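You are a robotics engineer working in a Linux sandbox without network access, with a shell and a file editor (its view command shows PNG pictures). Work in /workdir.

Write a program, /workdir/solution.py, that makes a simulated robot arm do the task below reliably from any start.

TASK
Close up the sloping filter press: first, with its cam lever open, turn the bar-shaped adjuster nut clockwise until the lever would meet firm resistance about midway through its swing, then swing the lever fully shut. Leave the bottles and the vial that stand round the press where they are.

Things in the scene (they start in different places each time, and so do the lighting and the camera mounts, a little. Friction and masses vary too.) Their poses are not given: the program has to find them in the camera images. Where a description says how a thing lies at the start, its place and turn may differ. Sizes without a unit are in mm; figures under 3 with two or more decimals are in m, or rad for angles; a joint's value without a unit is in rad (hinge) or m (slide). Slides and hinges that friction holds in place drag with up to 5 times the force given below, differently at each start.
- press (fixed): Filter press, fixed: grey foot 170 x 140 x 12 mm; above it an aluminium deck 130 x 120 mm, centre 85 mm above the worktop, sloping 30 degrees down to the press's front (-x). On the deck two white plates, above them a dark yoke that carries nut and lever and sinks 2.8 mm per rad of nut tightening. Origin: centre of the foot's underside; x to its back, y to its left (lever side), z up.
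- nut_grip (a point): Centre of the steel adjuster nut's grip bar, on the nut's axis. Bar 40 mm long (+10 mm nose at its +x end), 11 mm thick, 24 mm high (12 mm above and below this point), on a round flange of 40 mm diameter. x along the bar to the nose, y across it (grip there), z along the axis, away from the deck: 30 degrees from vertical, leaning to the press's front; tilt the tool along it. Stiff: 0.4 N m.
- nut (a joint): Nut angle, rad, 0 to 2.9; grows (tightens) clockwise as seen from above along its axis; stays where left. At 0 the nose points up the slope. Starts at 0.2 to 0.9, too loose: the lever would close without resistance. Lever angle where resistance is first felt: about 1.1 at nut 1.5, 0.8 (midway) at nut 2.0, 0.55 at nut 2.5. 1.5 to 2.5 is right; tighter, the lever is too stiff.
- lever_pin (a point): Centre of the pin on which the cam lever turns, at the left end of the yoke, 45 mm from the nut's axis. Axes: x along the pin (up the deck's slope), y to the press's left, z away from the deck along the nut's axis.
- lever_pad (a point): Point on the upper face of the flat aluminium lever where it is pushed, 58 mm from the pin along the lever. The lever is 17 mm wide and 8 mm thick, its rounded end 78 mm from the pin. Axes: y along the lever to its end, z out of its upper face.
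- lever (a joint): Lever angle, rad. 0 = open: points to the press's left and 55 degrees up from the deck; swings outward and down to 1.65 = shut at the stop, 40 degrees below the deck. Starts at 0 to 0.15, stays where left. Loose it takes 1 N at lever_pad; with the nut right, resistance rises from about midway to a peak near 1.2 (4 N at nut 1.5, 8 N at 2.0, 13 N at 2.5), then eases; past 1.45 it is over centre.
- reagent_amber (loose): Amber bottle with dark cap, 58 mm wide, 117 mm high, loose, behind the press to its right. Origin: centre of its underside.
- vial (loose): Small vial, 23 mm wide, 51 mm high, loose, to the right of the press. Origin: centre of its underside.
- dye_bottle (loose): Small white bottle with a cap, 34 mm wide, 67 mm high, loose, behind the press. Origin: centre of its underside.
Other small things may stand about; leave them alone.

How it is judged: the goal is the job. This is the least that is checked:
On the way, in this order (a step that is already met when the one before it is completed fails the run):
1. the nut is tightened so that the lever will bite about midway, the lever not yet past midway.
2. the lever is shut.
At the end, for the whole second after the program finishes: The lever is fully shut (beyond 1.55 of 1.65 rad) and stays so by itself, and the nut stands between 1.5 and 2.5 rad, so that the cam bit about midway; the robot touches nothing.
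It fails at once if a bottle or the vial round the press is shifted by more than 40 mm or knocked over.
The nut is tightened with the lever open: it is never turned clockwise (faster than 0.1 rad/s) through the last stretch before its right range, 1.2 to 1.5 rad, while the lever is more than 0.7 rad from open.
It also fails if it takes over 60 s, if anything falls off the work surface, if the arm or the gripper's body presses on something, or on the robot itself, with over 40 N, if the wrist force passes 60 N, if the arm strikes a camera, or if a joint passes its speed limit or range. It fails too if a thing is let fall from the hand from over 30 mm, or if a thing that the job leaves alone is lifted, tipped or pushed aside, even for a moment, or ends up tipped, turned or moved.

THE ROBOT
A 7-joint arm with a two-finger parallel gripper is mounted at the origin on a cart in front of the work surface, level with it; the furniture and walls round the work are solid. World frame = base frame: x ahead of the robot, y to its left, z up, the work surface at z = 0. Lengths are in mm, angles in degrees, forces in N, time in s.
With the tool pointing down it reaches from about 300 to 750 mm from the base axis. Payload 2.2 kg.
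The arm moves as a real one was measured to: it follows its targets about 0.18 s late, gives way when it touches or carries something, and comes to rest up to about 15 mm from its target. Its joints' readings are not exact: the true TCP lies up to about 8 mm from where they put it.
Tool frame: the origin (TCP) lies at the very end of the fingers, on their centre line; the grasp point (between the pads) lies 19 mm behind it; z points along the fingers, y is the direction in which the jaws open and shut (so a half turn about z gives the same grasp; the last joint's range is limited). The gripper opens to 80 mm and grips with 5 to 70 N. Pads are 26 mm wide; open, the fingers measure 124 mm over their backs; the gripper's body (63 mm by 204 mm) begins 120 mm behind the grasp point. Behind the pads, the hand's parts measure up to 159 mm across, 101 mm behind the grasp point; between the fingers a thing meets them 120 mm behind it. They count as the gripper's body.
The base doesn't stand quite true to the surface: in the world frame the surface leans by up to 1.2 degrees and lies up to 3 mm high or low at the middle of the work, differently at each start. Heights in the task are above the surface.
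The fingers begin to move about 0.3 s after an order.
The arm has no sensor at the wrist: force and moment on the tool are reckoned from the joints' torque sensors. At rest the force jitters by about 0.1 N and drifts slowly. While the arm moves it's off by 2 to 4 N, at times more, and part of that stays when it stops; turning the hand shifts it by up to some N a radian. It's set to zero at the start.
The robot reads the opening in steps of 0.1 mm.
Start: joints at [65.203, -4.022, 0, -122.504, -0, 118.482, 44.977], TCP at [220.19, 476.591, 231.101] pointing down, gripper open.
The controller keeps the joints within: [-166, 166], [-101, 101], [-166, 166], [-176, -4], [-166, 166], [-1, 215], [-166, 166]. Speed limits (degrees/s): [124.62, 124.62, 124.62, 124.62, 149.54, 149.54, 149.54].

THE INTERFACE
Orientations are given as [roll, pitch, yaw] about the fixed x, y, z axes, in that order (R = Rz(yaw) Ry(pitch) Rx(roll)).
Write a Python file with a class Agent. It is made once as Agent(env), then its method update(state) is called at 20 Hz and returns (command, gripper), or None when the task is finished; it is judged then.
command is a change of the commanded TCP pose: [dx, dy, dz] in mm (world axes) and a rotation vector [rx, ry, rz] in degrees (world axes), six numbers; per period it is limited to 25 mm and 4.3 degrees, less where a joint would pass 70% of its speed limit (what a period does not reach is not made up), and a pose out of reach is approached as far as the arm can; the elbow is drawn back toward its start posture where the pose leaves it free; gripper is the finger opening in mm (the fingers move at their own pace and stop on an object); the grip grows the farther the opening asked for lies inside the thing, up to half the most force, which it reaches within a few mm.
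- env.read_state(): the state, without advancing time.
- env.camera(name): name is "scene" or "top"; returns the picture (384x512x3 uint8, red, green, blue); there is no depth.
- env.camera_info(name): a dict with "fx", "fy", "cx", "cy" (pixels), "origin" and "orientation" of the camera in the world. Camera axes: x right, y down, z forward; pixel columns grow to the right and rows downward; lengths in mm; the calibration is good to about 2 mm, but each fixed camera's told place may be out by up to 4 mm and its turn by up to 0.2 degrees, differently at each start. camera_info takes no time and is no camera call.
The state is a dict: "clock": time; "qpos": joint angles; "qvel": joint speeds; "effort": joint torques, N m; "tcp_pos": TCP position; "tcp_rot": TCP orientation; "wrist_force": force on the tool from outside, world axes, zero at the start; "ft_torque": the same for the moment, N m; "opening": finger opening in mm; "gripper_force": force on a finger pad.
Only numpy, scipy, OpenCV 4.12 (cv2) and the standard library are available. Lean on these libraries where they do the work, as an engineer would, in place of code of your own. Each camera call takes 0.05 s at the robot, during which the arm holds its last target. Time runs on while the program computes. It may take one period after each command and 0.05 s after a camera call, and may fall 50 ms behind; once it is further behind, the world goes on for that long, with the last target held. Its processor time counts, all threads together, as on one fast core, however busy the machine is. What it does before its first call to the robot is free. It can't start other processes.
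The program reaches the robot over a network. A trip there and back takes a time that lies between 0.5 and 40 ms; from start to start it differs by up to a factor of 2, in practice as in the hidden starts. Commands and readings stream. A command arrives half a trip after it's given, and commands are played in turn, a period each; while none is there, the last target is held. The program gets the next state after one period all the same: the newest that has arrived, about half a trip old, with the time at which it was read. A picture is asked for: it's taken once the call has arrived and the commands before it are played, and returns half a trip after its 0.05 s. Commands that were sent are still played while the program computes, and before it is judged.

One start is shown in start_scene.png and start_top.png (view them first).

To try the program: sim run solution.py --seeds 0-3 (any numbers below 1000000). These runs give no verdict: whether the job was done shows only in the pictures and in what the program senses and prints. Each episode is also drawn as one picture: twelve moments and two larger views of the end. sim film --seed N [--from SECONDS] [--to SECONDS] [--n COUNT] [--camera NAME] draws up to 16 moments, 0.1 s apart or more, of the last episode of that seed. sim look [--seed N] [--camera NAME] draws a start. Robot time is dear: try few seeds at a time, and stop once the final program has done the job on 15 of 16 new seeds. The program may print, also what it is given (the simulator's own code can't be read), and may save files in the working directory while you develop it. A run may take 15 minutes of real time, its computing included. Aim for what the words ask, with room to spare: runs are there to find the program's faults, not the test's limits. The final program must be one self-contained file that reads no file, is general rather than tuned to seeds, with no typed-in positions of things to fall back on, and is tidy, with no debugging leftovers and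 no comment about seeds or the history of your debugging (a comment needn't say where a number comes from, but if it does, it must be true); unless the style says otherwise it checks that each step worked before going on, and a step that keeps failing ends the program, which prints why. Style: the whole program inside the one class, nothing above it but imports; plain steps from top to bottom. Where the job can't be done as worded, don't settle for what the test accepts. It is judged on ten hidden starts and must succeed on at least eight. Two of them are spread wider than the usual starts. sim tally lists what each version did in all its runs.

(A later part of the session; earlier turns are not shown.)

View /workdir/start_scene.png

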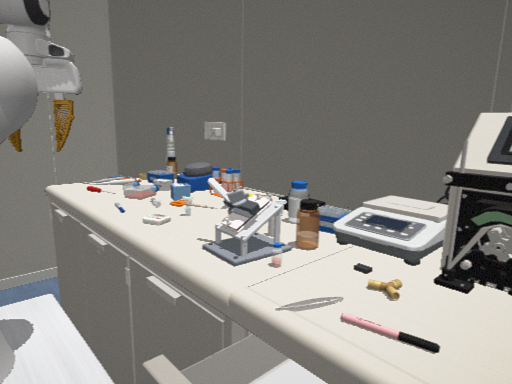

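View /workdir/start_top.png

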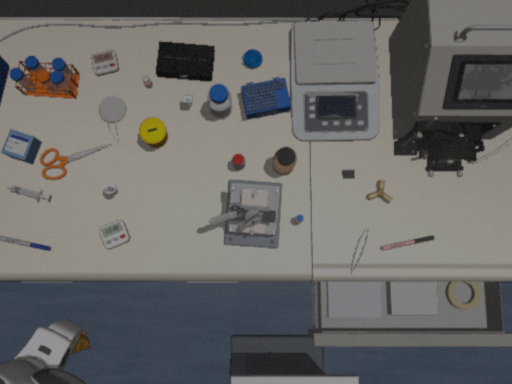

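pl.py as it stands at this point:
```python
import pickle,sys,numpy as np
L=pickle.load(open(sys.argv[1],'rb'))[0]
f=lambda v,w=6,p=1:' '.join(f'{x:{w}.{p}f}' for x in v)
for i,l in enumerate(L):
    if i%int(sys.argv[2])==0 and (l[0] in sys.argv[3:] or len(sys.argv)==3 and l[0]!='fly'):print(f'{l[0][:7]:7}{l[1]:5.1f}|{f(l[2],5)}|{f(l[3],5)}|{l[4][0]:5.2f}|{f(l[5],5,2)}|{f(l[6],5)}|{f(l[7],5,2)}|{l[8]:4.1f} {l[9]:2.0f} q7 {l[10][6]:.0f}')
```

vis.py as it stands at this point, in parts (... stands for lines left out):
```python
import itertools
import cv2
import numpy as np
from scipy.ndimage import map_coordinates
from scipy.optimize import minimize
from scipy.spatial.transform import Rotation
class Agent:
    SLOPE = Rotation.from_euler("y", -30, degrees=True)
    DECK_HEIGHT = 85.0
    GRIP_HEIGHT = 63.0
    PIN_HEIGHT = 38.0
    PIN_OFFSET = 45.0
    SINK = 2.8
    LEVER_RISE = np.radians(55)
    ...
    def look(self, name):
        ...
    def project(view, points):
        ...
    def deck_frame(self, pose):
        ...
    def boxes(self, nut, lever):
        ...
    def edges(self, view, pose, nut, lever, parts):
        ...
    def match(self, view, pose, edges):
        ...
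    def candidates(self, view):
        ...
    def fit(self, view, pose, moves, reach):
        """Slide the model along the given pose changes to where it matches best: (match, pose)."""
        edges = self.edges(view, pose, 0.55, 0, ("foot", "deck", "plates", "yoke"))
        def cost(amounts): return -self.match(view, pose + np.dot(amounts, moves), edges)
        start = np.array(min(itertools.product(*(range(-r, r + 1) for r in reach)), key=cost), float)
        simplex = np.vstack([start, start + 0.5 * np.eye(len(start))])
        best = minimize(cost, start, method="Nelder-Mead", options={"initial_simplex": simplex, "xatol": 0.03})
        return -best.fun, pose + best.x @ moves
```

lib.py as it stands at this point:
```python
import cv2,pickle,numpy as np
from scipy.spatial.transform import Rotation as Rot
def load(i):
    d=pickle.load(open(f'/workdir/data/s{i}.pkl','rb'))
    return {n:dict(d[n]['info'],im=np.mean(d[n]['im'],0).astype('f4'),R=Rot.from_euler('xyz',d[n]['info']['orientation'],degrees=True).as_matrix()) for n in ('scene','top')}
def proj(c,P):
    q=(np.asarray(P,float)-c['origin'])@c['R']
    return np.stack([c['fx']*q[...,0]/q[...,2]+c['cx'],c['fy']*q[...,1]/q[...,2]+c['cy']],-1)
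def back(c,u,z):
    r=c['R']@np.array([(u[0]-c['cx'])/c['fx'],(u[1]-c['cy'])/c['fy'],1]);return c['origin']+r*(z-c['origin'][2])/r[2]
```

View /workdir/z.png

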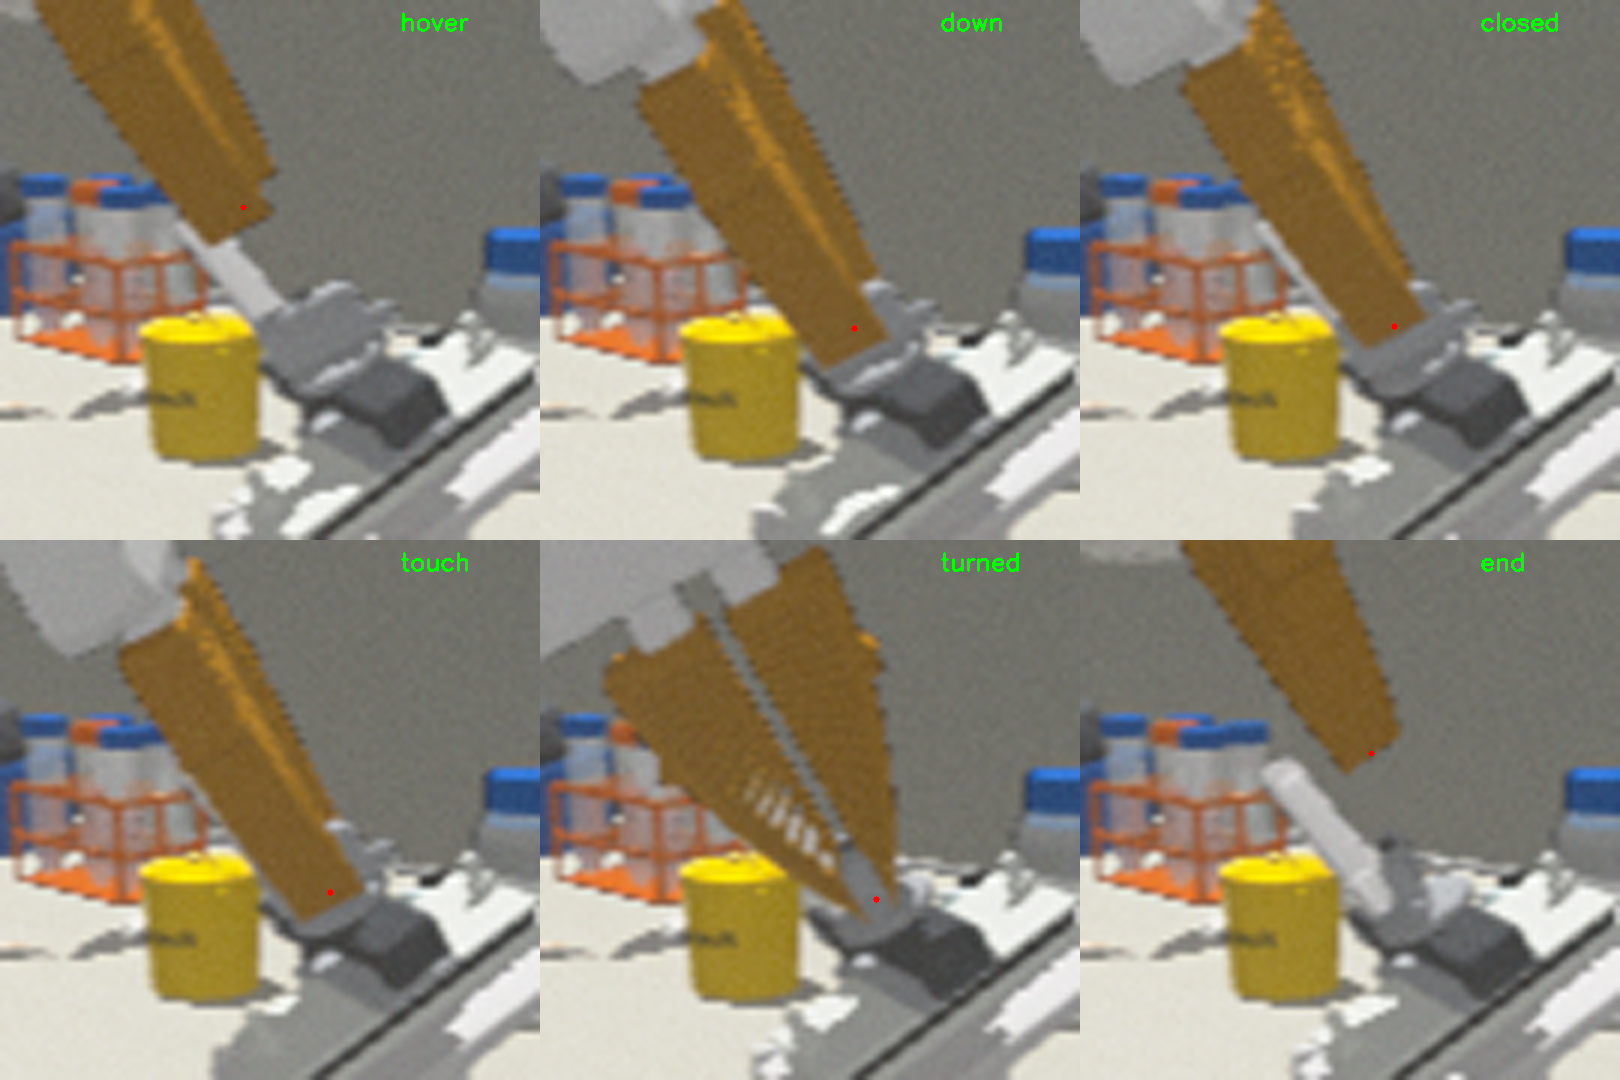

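```bash
cd /workdir; cat > solution.py <<'E'
import itertools

import cv2
import numpy as np
from scipy.ndimage import map_coordinates, maximum_filter
from scipy.optimize import minimize
from scipy.spatial.transform import Rotation


class Agent:
    """Closes the filter press: finds it, tightens the nut, then pushes the lever shut.

    Units are mm, rad, N and s. The arm is steered in the deck's frame: origin at the deck's
    centre, x up the slope, y to the lever's side, z along the nut's axis. The hand's angle
    about that axis is counted like the nut's. Steps are generators of one command per period.
    """

    PERIOD = 0.05
    TIME_LIMIT = 54.0
    TRIES = 3
    UP = np.array([0.0, 0.0, 1.0])

    SLOPE = Rotation.from_euler("y", -30, degrees=True)
    DECK_HEIGHT = 85.0
    GRIP_HEIGHT = 63.0  # of the bar's centre above the deck, at nut angle 0
    PIN_HEIGHT = 38.0  # of the lever's pin, likewise
    PIN_OFFSET = 45.0
    SINK = 2.8  # of the yoke, per rad of the nut
    NUT_GOAL = 2.0
    LEVER_RISE = np.radians(55)
    LEVER_STOP = 1.65
    PUSH_RADIUS = 58.0

    PAD_WIDTH = 24.0  # near the fingertips
    BAR_OPENING = 9.2  # the opening read when the pads are pressed flat on the bar

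    def __init__(self, env):
        self.env = env
        self.state = None
        self.origin = self.turn = None  # the deck's frame in the world
        self.target = self.target_turn = None  # the commanded TCP pose
        self.opening = 80.0
        self.sag = np.zeros(3)  # how far the target must lie from where the free arm is to rest
        self.nut = None
        self.steps = self.job()

    def update(self, state):
        self.state = state
        return next(self.steps, None)

    def job(self):
        try:
            self.find_press()
            yield from self.go_to_nut()
            yield from self.centre_on_bar()
            yield from self.seat_on_flange()
            yield from self.tighten_nut()
            yield from self.leave_nut()
            yield from self.shut_lever()
        except RuntimeError as reason:
            print(f"Giving up: {reason}.")
            if self.target is not None:
                yield from self.back_off()

    # The steps

    def find_press(self):
        """Find the press from above, correct its place from the side, and read the nut's angle."""
        for _ in range(self.TRIES):
            top, side = self.look("top"), self.look("scene")
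            moves = [(2.5, 0, 0, 0), (0, 2.5, 0, 0), (0, 0, 0, 0.03)]
            fits = [self.fit(top, pose, moves, reach=1) for pose in self.likely_poses(top)]
            top_match, top_pose = max(fits, key=lambda fit: fit[0])
            sight = (top_pose[:3] - side["origin"])[:2]
            sight *= 2.5 / np.linalg.norm(sight)
            moves = [(-sight[1], sight[0], 0, 0), (0, 0, 2.5, 0)]
            side_match, side_pose = self.fit(side, top_pose, moves, reach=6)
            if min(top_match, side_match) > 0.28:
                break
        else:
            raise RuntimeError("the press is not to be found in the pictures")

        views = (top, top_pose), (side, side_pose)
        self.nut = max(np.linspace(0.2, 0.9, 15), key=lambda nut: sum(
            self.match(view, pose, self.edges(view, pose, ("bar", "nose"), nut))
            for view, pose in views))
        pose = (top_pose + 2 * side_pose) / 3  # the nearer camera counts for more
        pose[2] = side_pose[2]
        self.origin, self.turn = self.deck_frame(pose)
        self.target, self.target_turn = self.position(), self.hand_turn()
        print(f"Press found at {pose[:3].round()} mm, turned {np.degrees(pose[3]):.0f} degrees, "
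              f"nut at about {self.nut:.2f} rad.")

    def go_to_nut(self):
        """Come in high over the lever, then down the nut's axis to just above the bar."""
        self.opening = 48.0
        yield from self.move(self.grip_point() + 140 * self.UP, self.nut, 3.0)
        yield from self.reach(self.grip_point() + 35 * self.UP, self.nut, 1.3)

    def centre_on_bar(self):
        """Grip the bar once: the jaws draw the yielding arm onto its middle plane."""
        point = self.grip_point() - 3 * self.UP
        for _ in range(self.TRIES):
            yield from self.move(point, self.nut, 1.2)
            yield from self.wait(0.2)
            yield from self.set_jaws(0.0)
            width = self.state["opening"]
            if 5 < width < 25:
                return
            point[2] += 6 if width >= 25 else -6  # the jaws caught the flange, or nothing
            yield from self.set_jaws(48.0)
        raise RuntimeError("the jaws do not close on the nut's bar")

    def seat_on_flange(self):
        """Slide down the bar until the fingertips meet the flange, and grip just above it."""
        yield from self.move(self.position(), self.nut, 0.3)
        yield from self.set_jaws(max(20.0, self.state["opening"] + 6))
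        yield from self.reach(self.position() + 3 * self.UP, self.nut, 0.3)
        rest_force, heights = self.force(), []
        for _ in range(70):
            yield self.command(self.target - 0.6 * self.UP, self.target_turn)
            heights.append(self.position()[2])
            stalled = len(heights) > 10 and heights[-7] - heights[-1] < 1.0
            if stalled and (self.force() - rest_force)[2] > 4:
                break
        else:
            raise RuntimeError("the fingertips do not meet the nut's flange")
        self.shift_frame((heights[-1] - (self.grip_point()[2] - 12)) * self.UP)
        yield from self.move(self.position() + self.UP, self.nut, 0.4)
        yield from self.set_jaws(0.0)

    def tighten_nut(self):
        """Turn the bar clockwise to the goal, letting it lead the hand sideways."""
        angle, height = self.nut, self.target[2] + self.SINK * self.nut
        normals, offsets = [], []
        while True:
            if not 5 < self.state["opening"] < 38:
                raise RuntimeError(f"the bar slipped from the jaws at {self.nut:.2f} rad")
            self.nut = self.hand_angle() - self.bar_skew()
            normals.append((np.sin(self.nut), np.cos(self.nut)))
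            offsets.append(self.position()[:2] @ normals[-1])
            if self.nut > self.NUT_GOAL - 0.03:
                break
            if angle - self.hand_angle() > 0.6:
                raise RuntimeError(f"the nut will not turn beyond {self.nut:.2f} rad")
            self.check_limits()
            angle += np.clip(2 * (self.NUT_GOAL - self.nut), 0.15, 0.6) * self.PERIOD
            target = self.target + 0.15 * (self.position() + self.sag - self.target)
            target[2] = height - self.SINK * self.nut
            yield self.command(target, self.tool_turn(angle))
        # The nut's axis is the line common to the bar's middle planes at all its angles.
        self.shift_frame(np.append(np.linalg.lstsq(normals, offsets, rcond=None)[0], 0))
        yield from self.wait(0.3)
        self.nut = self.hand_angle() - self.bar_skew()
        if abs(self.nut - self.NUT_GOAL) > 0.25:
            raise RuntimeError(f"the nut came to rest at {self.nut:.2f} rad")
        print(f"Nut tightened to {self.nut:.2f} rad.")

    def leave_nut(self):
        """Let go, lift clear, and shut the fingers into a wedge that lies across the lever."""
        yield from self.set_jaws(max(32.0, self.state["opening"] + 12))
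        yield from self.move(self.grip_point() + 50 * self.UP, self.hand_angle(), 1.0)
        yield from self.wait(0.3)
        if (self.position() - self.grip_point())[2] < 25:
            raise RuntimeError("the hand does not come free of the nut")
        self.opening = 0.0

    def shut_lever(self):
        """Push the lever to its stop and lift the hand off it."""
        lever = 0.0
        for _ in range(self.TRIES):
            yield from self.reach(self.push_point(lever - 0.25), np.pi, 1.5)
            lever = yield from self.push_lever()
            clear = self.position() + 25 * self.lever_axes(lever)[1]
            yield from self.move(clear, np.pi, 0.9)
            if abs(lever - self.LEVER_STOP) < 0.12:
                yield from self.move(clear + 110 * self.UP, np.pi, 1.2)
                yield from self.wait(0.3)
                print(f"Lever shut: the fingertips met its stop at {lever:.2f} rad.")
                return
            yield from self.move(np.append(clear[:2], 130.0), np.pi, 1.2)
            yield from self.move(np.array([0, self.PIN_OFFSET, 130.0]), np.pi, 0.8)
            lever = 0.0
        raise RuntimeError("the lever does not reach its stop")

    def push_lever(self):
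        """Follow the lever's arc until it yields no more; returns the angle reached.

        The arm gives way like a spring, so the target leads the fingertips square to the
        lever's face, by as much as it takes to keep them moving.
        """
        planned, lead, trim, angles = self.lever_angle(), 0.0, np.zeros(3), []
        while True:
            self.check_limits()
            lever = self.lever_angle()
            angles.append(lever)
            stalled = len(angles) > 10 and lever - angles[-10] < 0.015
            enough = 24 if lever > self.LEVER_STOP - 0.12 else 48
            if (stalled and lead >= enough) or lever > self.LEVER_STOP + 0.2:
                return lever
            planned = min(planned + 0.4 * self.PERIOD, lever + 50 / self.PUSH_RADIUS)
            lead = (planned - lever) * self.PUSH_RADIUS
            point = self.push_point(lever)
            trim = np.clip(trim + 0.05 * (point - self.position()), -8, 8)
            target = point + self.sag + trim - lead * self.lever_axes(lever)[1]
            yield self.command(target, self.target_turn)

    def back_off(self):
        """After a failure: stop pushing, let go and withdraw along the nut's axis."""
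        yield from self.move(self.position(), self.hand_angle(), 0.5)
        yield from self.set_jaws(min(80.0, self.state["opening"] + 15))
        yield from self.move(self.position() + 80 * self.UP, self.hand_angle(), 1.2)

    # Geometry of the press

    def deck_frame(self, pose):
        """Origin and turn of the deck's frame for a pose (x, y, z, yaw) of the press."""
        return pose[:3] + self.DECK_HEIGHT * self.UP, Rotation.from_euler("z", pose[3]) * self.SLOPE

    def shift_frame(self, shift):
        """Move the deck's frame to where touch has shown the press to be."""
        self.origin = self.origin + self.turn.apply(shift)
        self.target = self.target - shift

    def grip_point(self):
        return (self.GRIP_HEIGHT - self.SINK * self.nut) * self.UP

    def pin_point(self):
        return np.array([0, self.PIN_OFFSET, self.PIN_HEIGHT - self.SINK * self.nut])

    def lever_axes(self, lever):
        """Directions along the lever and out of its upper face."""
        return Rotation.from_euler("x", self.LEVER_RISE - lever).as_matrix().T[1:]

    def push_point(self, lever):
        """Where the TCP is when the fingertips rest on the lever's upper face."""
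        along, out = self.lever_axes(lever)
        return self.pin_point() + self.PUSH_RADIUS * along + 5 * out

    def lever_angle(self):
        """The lever's angle, given that the fingertips rest on it."""
        _, y, z = self.position() - self.pin_point()
        return self.LEVER_RISE - np.arctan2(z, y) + np.arctan2(5, np.hypot(y, z))

    # Readings

    def position(self):
        return self.turn.inv().apply(self.state["tcp_pos"] - self.origin)

    def force(self):
        return self.turn.inv().apply(np.array(self.state["wrist_force"]))

    def hand_turn(self):
        return Rotation.from_euler("xyz", self.state["tcp_rot"], degrees=True)

    def hand_angle(self):
        """The hand's angle about the nut's axis, within half a turn of the nut's goal."""
        return self.NUT_GOAL + (self.tool_turn(self.NUT_GOAL).inv() * self.hand_turn()).as_rotvec()[2]

    def bar_skew(self):
        """How far a stiff nut lags behind the hand, told by how far its bar pries the jaws open."""
        width = max(self.state["opening"], self.BAR_OPENING)
        diagonal = np.hypot(width, self.PAD_WIDTH)
        return np.arcsin(width / diagonal) - np.arcsin(self.BAR_OPENING / diagonal)

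    def check_limits(self):
        if self.state["clock"] > self.TIME_LIMIT:
            raise RuntimeError("the time is up")
        if np.linalg.norm(self.force()) > 48:
            raise RuntimeError("the force on the hand is too high")

    # Motion

    def tool_turn(self, angle):
        """The tool pointing down the nut's axis, its jaws square to a bar at this angle."""
        return self.turn * Rotation.from_euler("xz", [np.pi, np.pi - angle])

    def command(self, target, turn):
        shift = self.turn.apply(target - self.target)
        twist = (turn * self.target_turn.inv()).as_rotvec(degrees=True)
        self.target, self.target_turn = target, turn
        return np.concatenate([shift, twist]), self.opening

    def wait(self, seconds):
        for _ in range(round(seconds / self.PERIOD)):
            yield self.command(self.target, self.target_turn)

    def move(self, point, angle, seconds):
        """Go in a straight line, starting and stopping smoothly."""
        start, start_turn = self.target, self.target_turn
        twist = (self.tool_turn(angle) * start_turn.inv()).as_rotvec()
        for time in np.linspace(0, 1, round(seconds / self.PERIOD) + 1)[1:]:
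            share = time * time * (3 - 2 * time)
            yield self.command(start + share * (point + self.sag - start),
                               Rotation.from_rotvec(share * twist) * start_turn)

    def reach(self, point, angle, seconds):
        """Move to a point in free space, then correct the target until the arm rests there."""
        yield from self.move(point, angle, seconds)
        yield from self.wait(0.4)
        errors = []
        while len(errors) < 40 and (len(errors) < 6 or max(errors[-6:]) > 1.2):
            self.check_limits()
            error = point - self.position()
            errors.append(np.linalg.norm(error))
            self.sag = np.clip(self.sag + 0.1 * error, -25, 25)
            yield self.command(point + self.sag, self.target_turn)
        if errors[-1] > 6:
            raise RuntimeError(f"the arm stays {errors[-1]:.0f} mm from where it should be")

    def set_jaws(self, opening):
        """Order an opening and wait for the fingers to come to rest."""
        self.opening = opening
        yield from self.wait(0.5)
        for _ in range(10):
            before = self.state["opening"]
            yield from self.wait(0.15)
            if abs(self.state["opening"] - before) < 0.25:
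                break

    # Vision

    def look(self, name):
        """A camera's calibration, with the log brightness and colour gradients of its picture."""
        view = dict(self.env.camera_info(name))
        view["turn"] = Rotation.from_euler("xyz", view["orientation"], degrees=True).as_matrix()
        picture = np.mean([self.env.camera(name) for _ in range(2)], axis=0, dtype=np.float32)
        picture = cv2.GaussianBlur(np.log(picture + 20), (0, 0), 0.6)
        view["brightness"] = picture.mean(axis=2)
        view["gradients"] = [cv2.Sobel(colour, -1, *order, scale=1 / 8)
                             for order in ((1, 0), (0, 1)) for colour in cv2.split(picture)]
        return view

    @staticmethod
    def project(view, points):
        seen = (points - view["origin"]) @ view["turn"]
        return seen[..., :2] / seen[..., 2:] * (view["fx"], view["fy"]) + (view["cx"], view["cy"])

    def likely_poses(self, view):
        """Search the arm's reach for dark rectangles like the foot; keep those most like the press."""
        step = 2.5
        x, y = np.mgrid[250:900:step, -550:550:step]
        pixels = self.project(view, np.dstack([x, y, np.full_like(x, 10)])).astype(np.float32)
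        plan = cv2.remap(view["brightness"], pixels, None, cv2.INTER_LINEAR,
                         borderMode=cv2.BORDER_REPLICATE)
        slopes = np.array(np.gradient(plan))
        slopes /= np.linalg.norm(slopes, axis=0) + 0.03
        u, v = np.mgrid[-48:49, -48:49] * step
        yaws = np.radians(np.arange(-60, 61, 3))
        scores = []
        for cos, sin in zip(np.cos(yaws), np.sin(yaws)):
            outside = np.maximum(abs(cos * u + sin * v) - 85, abs(cos * v - sin * u) - 70)
            outline = np.gradient(np.tanh(outside / step))
            scores.append(sum(cv2.filter2D(slopes[k], -1, outline[k]) for k in range(2)))
        scores = np.array(scores)
        is_peak = scores == maximum_filter(scores, size=5)
        peaks = np.argwhere(is_peak)[np.argsort(-scores[is_peak])[:80]]
        poses = [np.array([x[i, j], y[i, j], 0, yaws[k]]) for k, i, j in peaks]
        return sorted(poses, key=lambda pose: -self.match(view, pose, self.edges(view, pose)))[:3]

    def boxes(self, nut):
        """The open press as boxes in the deck's frame: origin, turn, low and high corner."""
        level = Rotation.identity()
        centre = (0, 0, 0)
        grip = (0, 0, self.GRIP_HEIGHT - self.SINK * nut), Rotation.from_euler("z", -nut)
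        pin = (0, self.PIN_OFFSET, self.PIN_HEIGHT - self.SINK * nut)
        return {
            "foot": (centre, self.SLOPE.inv(), (-85, -70, -85), (85, 70, -73)),
            "deck": (centre, level, (-65, -60, -6), (65, 60, -1)),
            "plates": (centre, level, (-56, -31, -1), (56, 31, 13)),
            "yoke": (pin, level, (-13, -97, -6), (13, 0, 4)),
            "bar": (*grip, (-20, -5.5, -12), (20, 5.5, 12)),
            "nose": (*grip, (20, -3, -6), (30, 3, 2)),
            "lever": (pin, Rotation.from_euler("x", self.LEVER_RISE), (-8.5, 0, -4), (8.5, 77, 4)),
        }

    def edges(self, view, pose, parts=("foot", "deck", "plates", "yoke"), nut=0.55):
        """Points on the parts' edges that the press does not hide, and the edges' directions."""
        boxes = self.boxes(nut)
        points, directions = [], []
        for origin, turn, low, high in (boxes[part] for part in parts):
            corners = origin + turn.apply(list(itertools.product(*zip(low, high))))
            for i, j in itertools.combinations(range(8), 2):
                if i ^ j in (1, 2, 4):  # the corners differ along one axis only
                    edge = corners[j] - corners[i]
                    length = np.linalg.norm(edge)
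                    shares = np.arange(1.5, length, 3)[:, None] / length
                    points.append(corners[i] + shares * edge)
                    directions.append(np.ones_like(shares) * edge / length)
        points, directions = np.vstack(points), np.vstack(directions)
        deck_origin, deck_turn = self.deck_frame(pose)
        eye = deck_turn.inv().apply(view["origin"] - deck_origin)
        visible = np.ones(len(points), bool)
        for origin, turn, low, high in boxes.values():
            starts, rays = turn.inv().apply(points - origin), turn.inv().apply(eye - points)
            faces = np.array([np.add(low, 0.2), np.subtract(high, 0.2)])
            cuts = (faces[:, None] - starts) / rays
            visible &= np.maximum(cuts.min(axis=0).max(axis=1), 0) > cuts.max(axis=0).min(axis=1)
        return points[visible], directions[visible]

    def match(self, view, pose, edges):
        """How well the model's edges lie on edges of the picture, from 0 to 1."""
        origin, turn = self.deck_frame(pose)
        points, directions = edges
        pixels = self.project(view, origin + turn.apply(points))
        along = self.project(view, origin + turn.apply(points + directions)) - pixels
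        lengths = np.linalg.norm(along, axis=1)
        du, dv = along.T / lengths
        gradients = np.array([map_coordinates(g, pixels.T[::-1], order=1) for g in view["gradients"]])
        across = np.linalg.norm(gradients[:3] * dv - gradients[3:] * du, axis=0)
        lengthwise = np.linalg.norm(gradients[:3] * du + gradients[3:] * dv, axis=0)
        strength = np.maximum(across - lengthwise, 0)
        return np.average(strength / (strength + 0.12), weights=lengths)

    def fit(self, view, pose, moves, reach):
        """Change the pose by multiples of the moves until it matches best; returns match and pose."""
        edges = self.edges(view, pose)

        def cost(amounts):
            return -self.match(view, pose + np.dot(amounts, moves), edges)

        grid = itertools.product(range(-reach, reach + 1), repeat=len(moves))
        start = np.array(min(grid, key=cost), float)
        simplex = np.vstack([start, start + 0.5 * np.eye(len(moves))])
        best = minimize(cost, start, method="Nelder-Mead",
                        options={"initial_simplex": simplex, "xatol": 0.03})
        return -best.fun, pose + np.dot(best.x, moves)
E
cat > tail.py <<'E'


Base = Agent
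class Agent(Base):
    def __init__(s, env):
        super().__init__(env); s.log=[]; s.pics={}; s.last=None
    def snap(s,k): s.pics[k]=({n:(s.env.camera_info(n),s.env.camera(n)) for n in('scene','top')},s.state)
    def fit(s,*a,**k):
        r=super().fit(*a,**k); print('fit %.2f'%r[0],end=' '); return r
    def shift_frame(s,v): print('shift',v.round(1)); super().shift_frame(v)
    def push_lever(s):
        s.snap('pre'); r=yield from super().push_lever(); s.snap('stop'); print('push',r); return r
    def job(s):
        s.snap('start')
        yield from super().job()
        s.snap('end')
        if s.target is not None:
            yield from s.move(s.position()+s.turn.inv().apply([-60,-230,90]),np.pi,1.2); yield from s.wait(.3)
        s.snap('away')
    def update(s,st):
        r=super().update(st)
        g=s.steps;names=[]
        while g is not None and hasattr(g,'gi_yieldfrom'): names.append(g.__name__); g=g.gi_yieldfrom
        names=[n for n in names if n!='job']+['x'];tag='push' if 'push_lever' in names else names[0].split('_')[0]
        if s.turn is not None:
            a=2+(s.tool_turn(2).inv()*s.target_turn).as_rotvec()[2]
            s.log.append((tag,st['clock'],s.target,s.position(),[a],[s.hand_angle(),s.lever_angle(),np.linalg.norm((s.position()-s.pin_point())[1:])],s.force(),s.turn.inv().apply(st['ft_torque']),st['opening'],st['gripper_force'],st['qpos']))
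        if r is None:
            import pickle; k=int(s.env.camera_info('top')['origin'][0]*1000)
            T=[l for l in s.log if l[0]=='tighten'];P=[l for l in s.log if l[0]=='push'];Q=np.array([l[10] for l in s.log])
            if T and P: print('log',k,'torque %.2f maxopen %.1f | push x %.1f..%.1f r %.1f..%.1f'%(np.median([l[7][2] for l in T]),max(l[8] for l in T),min(l[3][0] for l in P),max(l[3][0] for l in P),min(l[5][2] for l in P),max(l[5][2] for l in P)),'q',Q.min(0).round(),Q.max(0).round())
            pickle.dump((s.log,s.pics,s.origin,s.turn and s.turn.as_matrix()),open('/workdir/data/r%d.pkl'%k,'wb'))
        return r
E
sed -i 's/s.turn and s.turn.as_matrix()/None if s.turn is None else s.turn.as_matrix()/' tail.py
cat > tv2.py <<'E'
import time;from lib import *
import solution
class Env:
    def __init__(s,i):s.d=pickle.load(open(f'data/s{i}.pkl','rb'));s.k=0
    def camera_info(s,n):return s.d[n]['info']
    def camera(s,n):s.k+=1;return s.d[n]['im'][s.k%len(s.d[n]['im'])]
for i in range(6):
    a=solution.Agent(Env(i));a.state=a.env.d['st'];t=time.process_time();a.find_press();print(time.process_time()-t)
E
python3 tv2.py && cat solution.py tail.py > dev.py && sim run dev.py --seeds 1 && python3 pl.py data/r427465.pkl 4 centre seat tighten push
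```

```text
Press found at [577.  15.   1.] mm, turned -19 degrees, nut at about 0.45 rad.
0.7271903300000001
Press found at [584. 212.  -1.] mm, turned -3 degrees, nut at about 0.20 rad.
0.7026377300000002
Press found at [569. 109.  -4.] mm, turned -11 degrees, nut at about 0.30 rad.
0.7202945499999998
Press found at [550. -11.  -4.] mm, turned 16 degrees, nut at about 0.50 rad.
0.7010904400000002
Press found at [624. 183.   2.] mm, turned -4 degrees, nut at about 0.70 rad.
0.7063433190000001
Press found at [511. 115.  -1.] mm, turned 3 degrees, nut at about 0.25 rad.
0.7273124499999994
seed 1: ran (36.94 s, 0.65 s of it while the program computed)
  peaks (forces smoothed over 0.04 s; joint_speed as a share of its limit): {'wrist_N': 11.43, 'joint_speed': 0.45}
  printed:
    fit 0.45 fit 0.27 fit 0.23 fit 0.45 Press found at [584. 212.  -1.] mm, turned -3 degrees, nut at about 0.20 rad.
    shift [0.  0.  2.7]
    shift [4.4 0.6 0. ]
    Nut tightened to 2.01 rad.
    push 1.7012405786951998
    Lever shut: the fingertips met its stop at 1.70 rad.
    log 427465 torque 0.38 maxopen 9.7 | push x -1.4..1.3 r 58.0..60.8 q [  24.  -30.  -16. -149.  -51.  116.  -63.] [  65.   19.    4. -122.    0.  167.  118.]
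seed 1 drawn, picture: /workdir/pics/film_8_1.png
1 run
centre   6.9|  7.9   4.7  93.0|  0.4  -0.2  97.0| 0.20| 0.20 -1.19 74.76| -1.5   7.6   2.5| 0.29  1.10 -0.50|48.0  0 q7 -60
centre   7.1|  7.9   4.7  88.9|  0.5  -0.1  96.9| 0.20| 0.20 -1.19 74.65| -1.1   7.4   2.6| 0.30  1.10 -0.51|48.0  0 q7 -60
centre   7.3|  7.9   4.7  81.2|  0.1  -0.3  94.9| 0.20| 0.20 -1.21 73.12| -1.4   7.0   2.9| 0.29  1.12 -0.47|48.0  0 q7 -60
centre   7.5|  7.9   4.7  71.8| -0.5  -0.4  88.6| 0.20| 0.20 -1.26 68.41| -2.1   6.8   3.2| 0.30  1.15 -0.44|48.0  0 q7 -60
centre   7.7|  7.9   4.7  63.0| -0.9  -0.7  79.5| 0.20| 0.20 -1.36 62.15| -0.5   6.7   2.2| 0.26  1.04 -0.50|48.0  0 q7 -59
centre   7.9|  7.9   4.7  56.8| -1.2  -0.5  70.3| 0.20| 0.20 -1.47 56.11|  0.4   6.7   2.1| 0.26  1.02 -0.52|48.0  0 q7 -57
centre   8.1|  7.9   4.7  55.2| -1.4   0.2  63.1| 0.20| 0.20 -1.56 51.62|  0.9   6.2   2.6| 0.28  1.06 -0.51|48.0  0 q7 -56
centre   8.3|  7.9   4.7  55.2| -1.2   0.9  59.7| 0.20| 0.20 -1.61 49.39|  0.6   6.7   2.5| 0.29  1.06 -0.54|48.0  0 q7 -56
centre   8.5|  7.9   4.7  55.2| -0.6   1.2  59.6| 0.20| 0.20 -1.61 49.06|  0.6   6.5   2.9| 0.29  1.06 -0.51|48.0  0 q7 -56
centre   8.7|  7.9   4.7  55.2| -0.4   1.3  59.6| 0.20| 0.20 -1.61 49.03|  0.5   6.5   2.9| 0.29  1.08 -0.52|43.3  0 q7 -56
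centre   8.9|  7.9   4.7  55.2| -0.4   1.3  59.6| 0.20| 0.20 -1.61 49.03|  0.5   6.5   3.0| 0.30  1.08 -0.51|24.0  0 q7 -56
centre   9.1|  7.9   4.7  55.2|  0.1   2.3  59.8| 0.20| 0.21 -1.60 48.19| -4.6   3.6  11.4|-0.75  2.50 -0.93|10.0 33 q7 -55
seat     9.3|  7.9   5.3  55.3|  0.1   2.3  59.8| 0.20| 0.21 -1.60 48.19| -4.4   3.5  11.1|-0.64  2.53 -0.89| 9.9 33 q7 -55
seat     9.5|  7.9   7.0  55.5|  0.1   2.3  59.8| 0.20| 0.22 -1.60 48.19| -4.4   3.6  11.1|-0.62  2.54 -0.89| 9.9 33 q7 -55
seat     9.7|  7.9   7.0  55.5|  0.1   2.3  59.8| 0.20| 0.22 -1.60 48.19| -4.3   3.6  11.2|-0.61  2.54 -0.90| 9.9 33 q7 -55
seat     9.9|  7.9   7.0  55.5|  0.1   2.3  59.8| 0.20| 0.22 -1.60 48.19| -0.5   4.0   5.1|-0.38  1.32 -0.54|11.2  5 q7 -55
seat    10.1|  7.9   7.0  55.5|  0.4   2.4  59.8| 0.20| 0.21 -1.59 48.11| -0.1   6.3   2.1| 0.27  1.04 -0.45|19.8  0 q7 -55
seat    10.3|  7.9   7.0  55.5|  0.4   2.4  59.8| 0.20| 0.21 -1.59 48.08|  0.1   5.9   1.9| 0.23  1.02 -0.45|20.0  0 q7 -55
seat    10.5|  8.2   7.1  57.8|  0.4   2.4  59.8| 0.20| 0.21 -1.59 48.08|  0.3   6.0   2.1| 0.24  1.03 -0.47|20.0  0 q7 -55
seat    10.7|  8.3   7.2  58.5|  0.8   2.6  59.9| 0.20| 0.21 -1.59 48.02|  0.2   6.1   1.9| 0.24  1.01 -0.47|20.0  0 q7 -55
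seat    10.9|  8.3   7.2  58.5|  1.3   2.7  60.0| 0.20| 0.21 -1.59 47.96|  0.5   6.0   1.7| 0.22  0.99 -0.47|20.0  0 q7 -55
seat    11.1|  8.1   7.1  59.1|  1.3   2.7  60.0| 0.20| 0.21 -1.59 47.96|  0.6   6.0   1.6| 0.22  0.99 -0.47|20.0  0 q7 -55
seat    11.3|  7.7   7.0  60.2|  1.3   2.7  60.0| 0.20| 0.21 -1.59 47.96|  0.5   6.0   1.5| 0.23  0.98 -0.48|20.0  0 q7 -55
seat    11.5|  7.4   6.9  61.3|  1.3   2.7  60.0| 0.20| 0.21 -1.59 47.96|  0.6   5.9   1.5| 0.23  0.98 -0.46|20.0  0 q7 -55
seat    11.7|  7.1   6.8  62.4|  1.3   2.7  60.0| 0.20| 0.21 -1.59 47.96|  0.6   5.9   1.5| 0.22  0.98 -0.46|20.0  0 q7 -55
seat    11.9|  6.7   6.6  63.5|  1.2   2.9  60.1| 0.20| 0.21 -1.58 47.83|  0.5   5.6   1.5| 0.21  0.98 -0.43|20.0  0 q7 -55
seat    12.1|  6.4   6.4  64.5|  1.1   3.3  60.2| 0.20| 0.21 -1.58 47.51|  0.8   5.2   1.5| 0.21  0.98 -0.44|20.0  0 q7 -55
seat    12.3|  6.2   5.9  65.5|  0.9   3.6  60.2| 0.20| 0.21 -1.57 47.25|  0.7   5.4   1.5| 0.20  0.98 -0.43|20.0  0 q7 -55
seat    12.5|  6.0   5.4  66.5|  0.9   3.8  60.4| 0.20| 0.21 -1.57 47.10|  0.8   5.3   1.8| 0.22  1.00 -0.43|20.0  0 q7 -55
seat    12.7|  5.7   4.8  67.4|  1.5   4.1  61.0| 0.20| 0.21 -1.55 47.19|  0.7   6.0   2.6| 0.27  1.06 -0.49|20.0  0 q7 -55
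seat    12.9|  5.1   4.1  67.9|  2.2   4.3  61.8| 0.20| 0.21 -1.54 47.37|  0.3   6.1   2.4| 0.26  1.05 -0.47|20.0  0 q7 -55
seat    13.1|  4.7   3.7  66.9|  2.7   4.5  62.2| 0.20| 0.21 -1.53 47.50|  0.5   5.9   2.3| 0.25  1.05 -0.46|20.0  0 q7 -55
seat    13.3|  4.7   3.7  64.5|  2.7   4.5  62.3| 0.20| 0.21 -1.53 47.52|  0.4   5.9   2.3| 0.24  1.04 -0.45|20.0  0 q7 -55
seat    13.5|  4.7   3.7  62.1|  2.7   4.5  62.3| 0.20| 0.21 -1.53 47.52|  0.5   5.9   2.3| 0.25  1.06 -0.46|20.0  0 q7 -55
seat    13.7|  4.7   3.7  59.7|  2.7   4.5  62.3| 0.20| 0.21 -1.53 47.52|  0.5   5.9   2.3| 0.24  1.03 -0.46|20.0  0 q7 -55
seat    13.9|  4.7   3.7  57.3|  2.7   4.5  62.3| 0.20| 0.21 -1.53 47.52|  0.4   6.2   2.1| 0.25  1.04 -0.47|20.0  0 q7 -55
seat    14.1|  4.7   3.7  54.9|  2.1   3.8  61.3| 0.20| 0.21 -1.55 47.59|  0.3   6.4   2.5| 0.28  1.05 -0.49|20.0  0 q7 -55
seat    14.3|  4.7   3.7  52.5|  0.4   2.7  59.3| 0.20| 0.20 -1.60 47.67|  0.7   7.0   2.2| 0.27  1.03 -0.57|20.0  0 q7 -55
seat    14.5|  4.7   3.7  50.1| -1.3   1.7  57.4| 0.20| 0.20 -1.65 47.70| -0.6   6.9   2.1| 0.28  1.06 -0.50|20.0  0 q7 -55
seat    14.7|  4.7   3.7  47.7| -2.8   1.4  55.6| 0.20| 0.20 -1.68 47.19| -0.5   7.4   2.0| 0.29  1.05 -0.54|20.0  0 q7 -54
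seat    14.9|  4.7   3.7  45.3| -3.9   1.2  53.6| 0.20| 0.20 -1.72 46.72| -0.4   7.7   2.9| 0.28  0.97 -0.57|20.0  1 q7 -54
seat    15.1|  4.7   3.7  42.9| -3.7   1.2  53.3| 0.20| 0.20 -1.73 46.57| -1.6   7.4   5.3| 0.19  1.34 -0.56|20.0  2 q7 -54
seat    15.3|  3.4   3.3  45.0| -3.6   1.2  50.3| 0.20| 0.20 -1.79 45.61| -2.6   7.0   7.4| 0.11  1.57 -0.53|20.0  3 q7 -53
seat    15.5|  0.8   2.5  56.0| -3.6   1.3  50.3| 0.20| 0.20 -1.79 45.60| -2.5   6.7   7.4| 0.08  1.60 -0.53|20.0  3 q7 -53
seat    15.7|  0.6   2.5  56.7| -2.6   1.5  51.2| 0.20| 0.20 -1.77 45.68| -1.4   7.0   1.7| 0.26  1.03 -0.47|20.0  0 q7 -53
seat    15.9|  0.6   2.5  56.7| -2.2   1.5  51.6| 0.20| 0.20 -1.76 45.71| -2.0   7.2   1.5| 0.26  1.06 -0.47|20.0  0 q7 -53
seat    16.1|  0.6   2.5  56.7| -2.0   2.5  51.9| 0.20| 0.20 -1.74 44.89| -3.8   6.2   3.5| 0.10  1.62 -0.83| 9.7 34 q7 -53
tighten 16.3|  1.1   2.8  56.8| -2.0   2.5  51.9| 0.26| 0.20 -1.74 44.88| -3.6   6.0   3.7| 0.08  1.61 -0.80| 9.7 34 q7 -53
tighten 16.5|  1.7   3.3  56.6| -2.0   2.5  51.9| 0.38| 0.24 -1.74 44.93| -2.2   6.0   0.5| 0.27  1.29 -0.44| 9.1 35 q7 -51
tighten 16.7|  2.0   3.5  56.4| -2.0   2.6  51.8| 0.50| 0.33 -1.74 44.93|  1.2  10.1  -6.1| 1.40  0.28  0.08| 9.1 35 q7 -46
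tighten 16.9|  2.2   3.8  56.1| -1.8   3.2  51.5| 0.62| 0.43 -1.73 44.29|  2.1  10.4  -7.1| 1.39  0.21  0.06| 9.1 35 q7 -40
tighten 17.1|  2.5   4.4  55.7| -1.4   4.0  51.2| 0.74| 0.55 -1.72 43.62|  2.5   9.2  -7.0| 1.43  0.19  0.17| 9.1 35 q7 -33
tighten 17.3|  2.8   5.0  55.4| -0.9   4.7  50.9| 0.86| 0.67 -1.72 42.96|  2.8   9.6  -6.7| 1.42  0.18  0.18| 9.1 35 q7 -26
tighten 17.5|  3.2   5.6  55.1| -0.4   5.3  50.5| 0.98| 0.79 -1.71 42.36|  4.1   8.7  -7.6| 1.24  0.06  0.17| 9.1 35 q7 -19
tighten 17.7|  3.7   6.2  54.7|  0.2   5.9  50.2| 1.10| 0.91 -1.70 41.82|  2.9   8.2  -8.0| 1.19  0.07  0.32| 9.1 35 q7 -12
tighten 17.9|  4.3   6.8  54.4|  0.9   6.3  49.9| 1.22| 1.03 -1.70 41.37|  4.3   8.9  -7.4| 1.22  0.04  0.25| 9.1 35 q7 -5
tighten 18.1|  4.9   7.3  54.1|  1.6   6.7  49.5| 1.34| 1.15 -1.69 40.99|  2.8   7.5  -7.4| 1.15  0.07  0.44| 9.1 35 q7 1
tighten 18.3|  5.6   7.7  53.7|  2.4   7.0  49.2| 1.46| 1.27 -1.69 40.71|  3.8   4.7  -7.3| 1.08  0.06  0.40| 9.1 35 q7 8
tighten 18.5|  6.4   8.1  53.4|  3.2   7.3  48.8| 1.58| 1.39 -1.69 40.51|  2.6   4.4  -6.6| 1.10  0.09  0.51| 9.1 35 q7 15
tighten 18.7|  7.2   8.3  53.1|  4.0   7.4  48.5| 1.70| 1.51 -1.69 40.40|  3.9   4.3  -7.7| 0.97  0.05  0.42| 9.1 35 q7 22
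tighten 18.9|  8.0   8.5  52.7|  4.8   7.4  48.2| 1.82| 1.63 -1.69 40.38|  3.2   3.5  -7.9| 0.91  0.06  0.46| 9.1 35 q7 28
tighten 19.1|  8.8   8.5  52.4|  5.7   7.3  47.8| 1.93| 1.75 -1.69 40.46|  2.5   1.8  -7.8| 0.83  0.08  0.44| 9.1 35 q7 35
tighten 19.3|  9.6   8.5  52.1|  6.4   7.1  47.5| 2.01| 1.86 -1.69 40.61|  2.7   2.4  -7.5| 0.82  0.09  0.43| 9.1 35 q7 41
tighten 19.5| 10.3   8.4  51.8|  7.0   7.0  47.2| 2.04| 1.94 -1.69 40.78|  2.6   1.8  -8.1| 0.70  0.18  0.40| 9.1 35 q7 46
tighten 19.7|  6.2   7.7  51.8|  2.9   6.2  47.1| 2.06| 1.99 -1.70 41.45|  1.4   2.2  -7.3| 0.74  0.20  0.49| 9.1 35 q7 49
tighten 19.9|  6.2   7.7  51.8|  3.1   6.2  47.0| 2.06| 2.01 -1.70 41.47|  0.9   1.1  -7.5| 0.64  0.23  0.46| 9.1 35 q7 50
push    25.4|  7.5  67.8  84.0|  0.3  61.1  88.1| 3.14| 3.14 -0.24 58.05| -4.3   1.1   1.2| 0.07  1.00 -0.06| 0.4  0 q7 112
push    25.6|  7.4  72.1  82.3|  0.3  62.5  88.0| 3.14| 3.14 -0.22 58.34| -3.9   0.8   1.0| 0.04  1.02 -0.06| 0.4  0 q7 112
push    25.8|  7.4  76.3  80.3| -0.1  67.0  86.8| 3.14| 3.14 -0.14 58.76| -3.7   1.4   1.0| 0.07  1.01 -0.02| 0.4  0 q7 113
push    26.0|  7.5  80.2  77.9| -0.4  71.6  84.8| 3.14| 3.14 -0.06 58.78| -3.4   0.8   0.7| 0.07  1.03 -0.06| 0.4  0 q7 113
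push    26.2|  7.6  84.0  75.2| -0.4  75.6  82.4| 3.14| 3.14  0.02 58.62| -4.6   1.1   0.4| 0.07  1.08 -0.06| 0.4  0 q7 114
push    26.4|  7.7  87.6  72.2| -0.3  79.3  79.8| 3.14| 3.14  0.10 58.56| -4.7  -0.1   0.2| 0.05  1.11 -0.15| 0.4  0 q7 114
push    26.6|  7.7  90.9  69.0| -0.1  81.9  77.4| 3.14| 3.14  0.16 58.21| -5.2  -1.1   2.2|-0.26  1.28 -0.15| 0.4  1 q7 114
push    26.8|  7.7  94.1  65.6| -0.1  83.9  75.7| 3.14| 3.14  0.21 58.25| -4.8  -1.9   2.9|-0.33  1.19 -0.19| 0.4  1 q7 115
push    27.0|  7.8  96.9  62.0| -0.2  86.9  72.9| 3.14| 3.14  0.28 58.27| -5.8  -1.1   2.1|-0.24  1.27 -0.17| 0.4  1 q7 115
push    27.2|  7.8  99.5  58.0| -0.2  89.9  69.5| 3.14| 3.14  0.35 58.32| -5.3  -1.9   2.3|-0.21  1.24 -0.23| 0.4  1 q7 116
push    27.4|  7.8 101.6  53.9| -0.2  92.7  66.0| 3.14| 3.14  0.43 58.35| -6.0  -0.3   2.5|-0.10  1.27 -0.16| 0.4  1 q7 116
push    27.6|  7.9 103.5  49.7| -0.3  95.1  62.3| 3.14| 3.14  0.51 58.39| -5.9  -0.5   3.2|-0.05  1.22 -0.19| 0.4  1 q7 116
push    27.8|  8.0 105.0  45.3| -0.3  97.1  58.6| 3.14| 3.14  0.58 58.33| -5.2   0.6   4.1| 0.04  1.12 -0.12| 0.4  1 q7 117
push    28.0|  8.0 106.2  40.8| -0.3  98.8  55.0| 3.14| 3.14  0.65 58.36| -5.2   0.8   4.7| 0.06  1.22 -0.10| 0.4  2 q7 117
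push    28.2|  8.1 107.1  36.2| -0.3 100.2  51.7| 3.14| 3.14  0.71 58.47| -5.1   0.9   4.2| 0.06  1.40 -0.08| 0.4  2 q7 117
push    28.4|  8.1 107.6  31.6| -0.3 101.4  48.2| 3.14| 3.14  0.77 58.60| -5.0  -0.4   5.0| 0.02  1.44 -0.17| 0.4  2 q7 117
push    28.6|  8.2 107.7  26.9| -0.4 102.5  44.6| 3.14| 3.14  0.84 58.74| -5.2  -0.2   5.8| 0.04  1.50 -0.16| 0.4  3 q7 118
push    28.8|  8.3 107.4  22.2| -0.5 103.3  40.8| 3.14| 3.14  0.90 58.89| -5.5  -0.3   6.1| 0.07  1.57 -0.18| 0.4  3 q7 118
push    29.0|  8.4 106.7  17.6| -0.5 103.9  36.9| 3.14| 3.14  0.97 59.04| -5.7   1.4   6.3| 0.16  1.63 -0.06| 0.4  3 q7 118
push    29.2|  8.5 105.6  13.0| -0.6 104.2  32.9| 3.14| 3.14  1.03 59.20| -5.8   2.2   6.1| 0.26  1.70 -0.01| 0.4  3 q7 118
push    29.4|  8.6 104.1   8.5| -0.7 104.2  28.8| 3.14| 3.14  1.10 59.35| -6.7   2.2   7.2| 0.33  1.70 -0.06| 0.4  3 q7 118
push    29.6|  8.8 102.2   4.1| -0.8 104.0  24.6| 3.14| 3.14  1.17 59.51| -5.9   2.6   7.9| 0.43  1.65 -0.04| 0.4  3 q7 118
push    29.8|  9.0  99.9  -0.1| -0.9 103.4  20.2| 3.14| 3.14  1.25 59.65| -6.9   2.0   7.7| 0.52  1.67 -0.13| 0.4  3 q7 118
push    30.0|  9.1  97.2  -4.0| -1.0 102.4  15.8| 3.14| 3.14  1.32 59.78| -6.5   2.6   7.7| 0.64  1.63 -0.12| 0.4  3 q7 118
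push    30.2|  9.4  94.1  -7.8| -1.1 101.1  11.2| 3.14| 3.14  1.40 59.91| -7.1   3.8   6.8| 0.81  1.65 -0.06| 0.4  3 q7 118
push    30.4|  9.6  90.7 -11.2| -1.3  99.2   6.5| 3.14| 3.14  1.49 60.02| -6.7   5.3   5.8| 0.99  1.63  0.02| 0.4  3 q7 118
push    30.6|  9.9  86.9 -14.3| -1.4  96.7   1.8| 3.14| 3.14  1.58 60.09| -6.1   6.1   4.3| 1.10  1.55  0.08| 0.4  2 q7 118
push    30.8| 10.1  82.9 -17.0| -1.1  93.4  -2.9| 3.14| 3.14  1.67 59.89| -5.7   5.9   3.6| 1.16  1.43  0.02| 0.4  2 q7 118
push    31.0| 10.2  79.3 -20.0|  0.0  92.9  -4.2| 3.14| 3.14  1.70 60.26| -7.1   5.8   6.7| 1.29  1.99  0.01| 0.4  3 q7 118
push    31.2| 10.1  75.8 -23.1|  1.0  93.0  -4.7| 3.14| 3.15  1.70 60.69| -8.1   6.3   8.8| 1.44  2.15 -0.01| 0.4  4 q7 118
```

View /workdir/pics/film_8_1.png

```bash
cd /workdir; cat > chk.py <<'E'
# overlay nut=2.0 / lever=1.65 (red) and lever=1.45 (green) on the last pictures
from lib import *
import sys,solution
class Env:
    def __init__(s,p):s.p=p
    def camera_info(s,n):return s.p[n][0]
    def camera(s,n):return s.p[n][1]
class A(solution.Agent):
    lv=0
    def boxes(s,n):
        b=super().boxes(n);l=b['lever'];b['lever']=(l[0],Rot.from_euler('x',s.LEVER_RISE-s.lv),(-8.5,25,-4),(8.5,78,4));return b
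T=[]
for f in sys.argv[1:]:
    L,P,o,R=pickle.load(open(f,'rb'))
    a=A(Env(P['start'][0]));top=a.look('top');sc=a.look('scene')
    p=max([a.fit(top,p,[(2.5,0,0,0),(0,2.5,0,0),(0,0,0,.03)],1) for p in a.likely_poses(top)],key=lambda f:f[0])[1]
    p2=a.fit(sc,p,[(-1.9,1.6,0,0),(0,0,2.5,0)],6)[1]
    r=[]
    for n,v,q,ov in(('top',top,p,0),('top',top,p,1),('scene',sc,p2,1)):
        o,t=a.deck_frame(q);u=a.project(v,o+t.apply([0,35,30])).astype(int)-(40,30)
        im=P['away'][0][n][1][u[1]:u[1]+60,u[0]:u[0]+80,::-1].astype('f4');im=np.clip(im*240/np.percentile(im,98),0,255).astype('u1')
        S=8 if len(sys.argv)<4 else 4
        im=cv2.resize(im,None,fx=S,fy=S,interpolation=cv2.INTER_CUBIC);a.nut=2
        if ov:
            pts=[(a.pin_point()+78*a.lever_axes(l)[0],c) for l,c in((1.65,(0,0,255)),(1.45,(0,200,0)))]+[(a.grip_point()+[k*np.cos(2),-k*np.sin(2),12],(0,0,255)) for k in(-20,-10,10,20)]
            for w,c in pts:cv2.circle(im,((a.project(v,o+t.apply(w))-u+.5)*S).astype(int).tolist(),2,c,-1)
        else:cv2.putText(im,f[6:12],(2,14),0,.5,(255,0,0))
        r.append(im)
    T.append(cv2.hconcat(r))
if len(T)>2:
    T+=[T[0]*0]*(len(T)%2);T=[cv2.hconcat(T[i:i+2]) for i in range(0,len(T),2)]
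cv2.imwrite('z.png',cv2.vconcat(T))
E
python3 chk.py data/r427465.pkl
```

View /workdir/z.png

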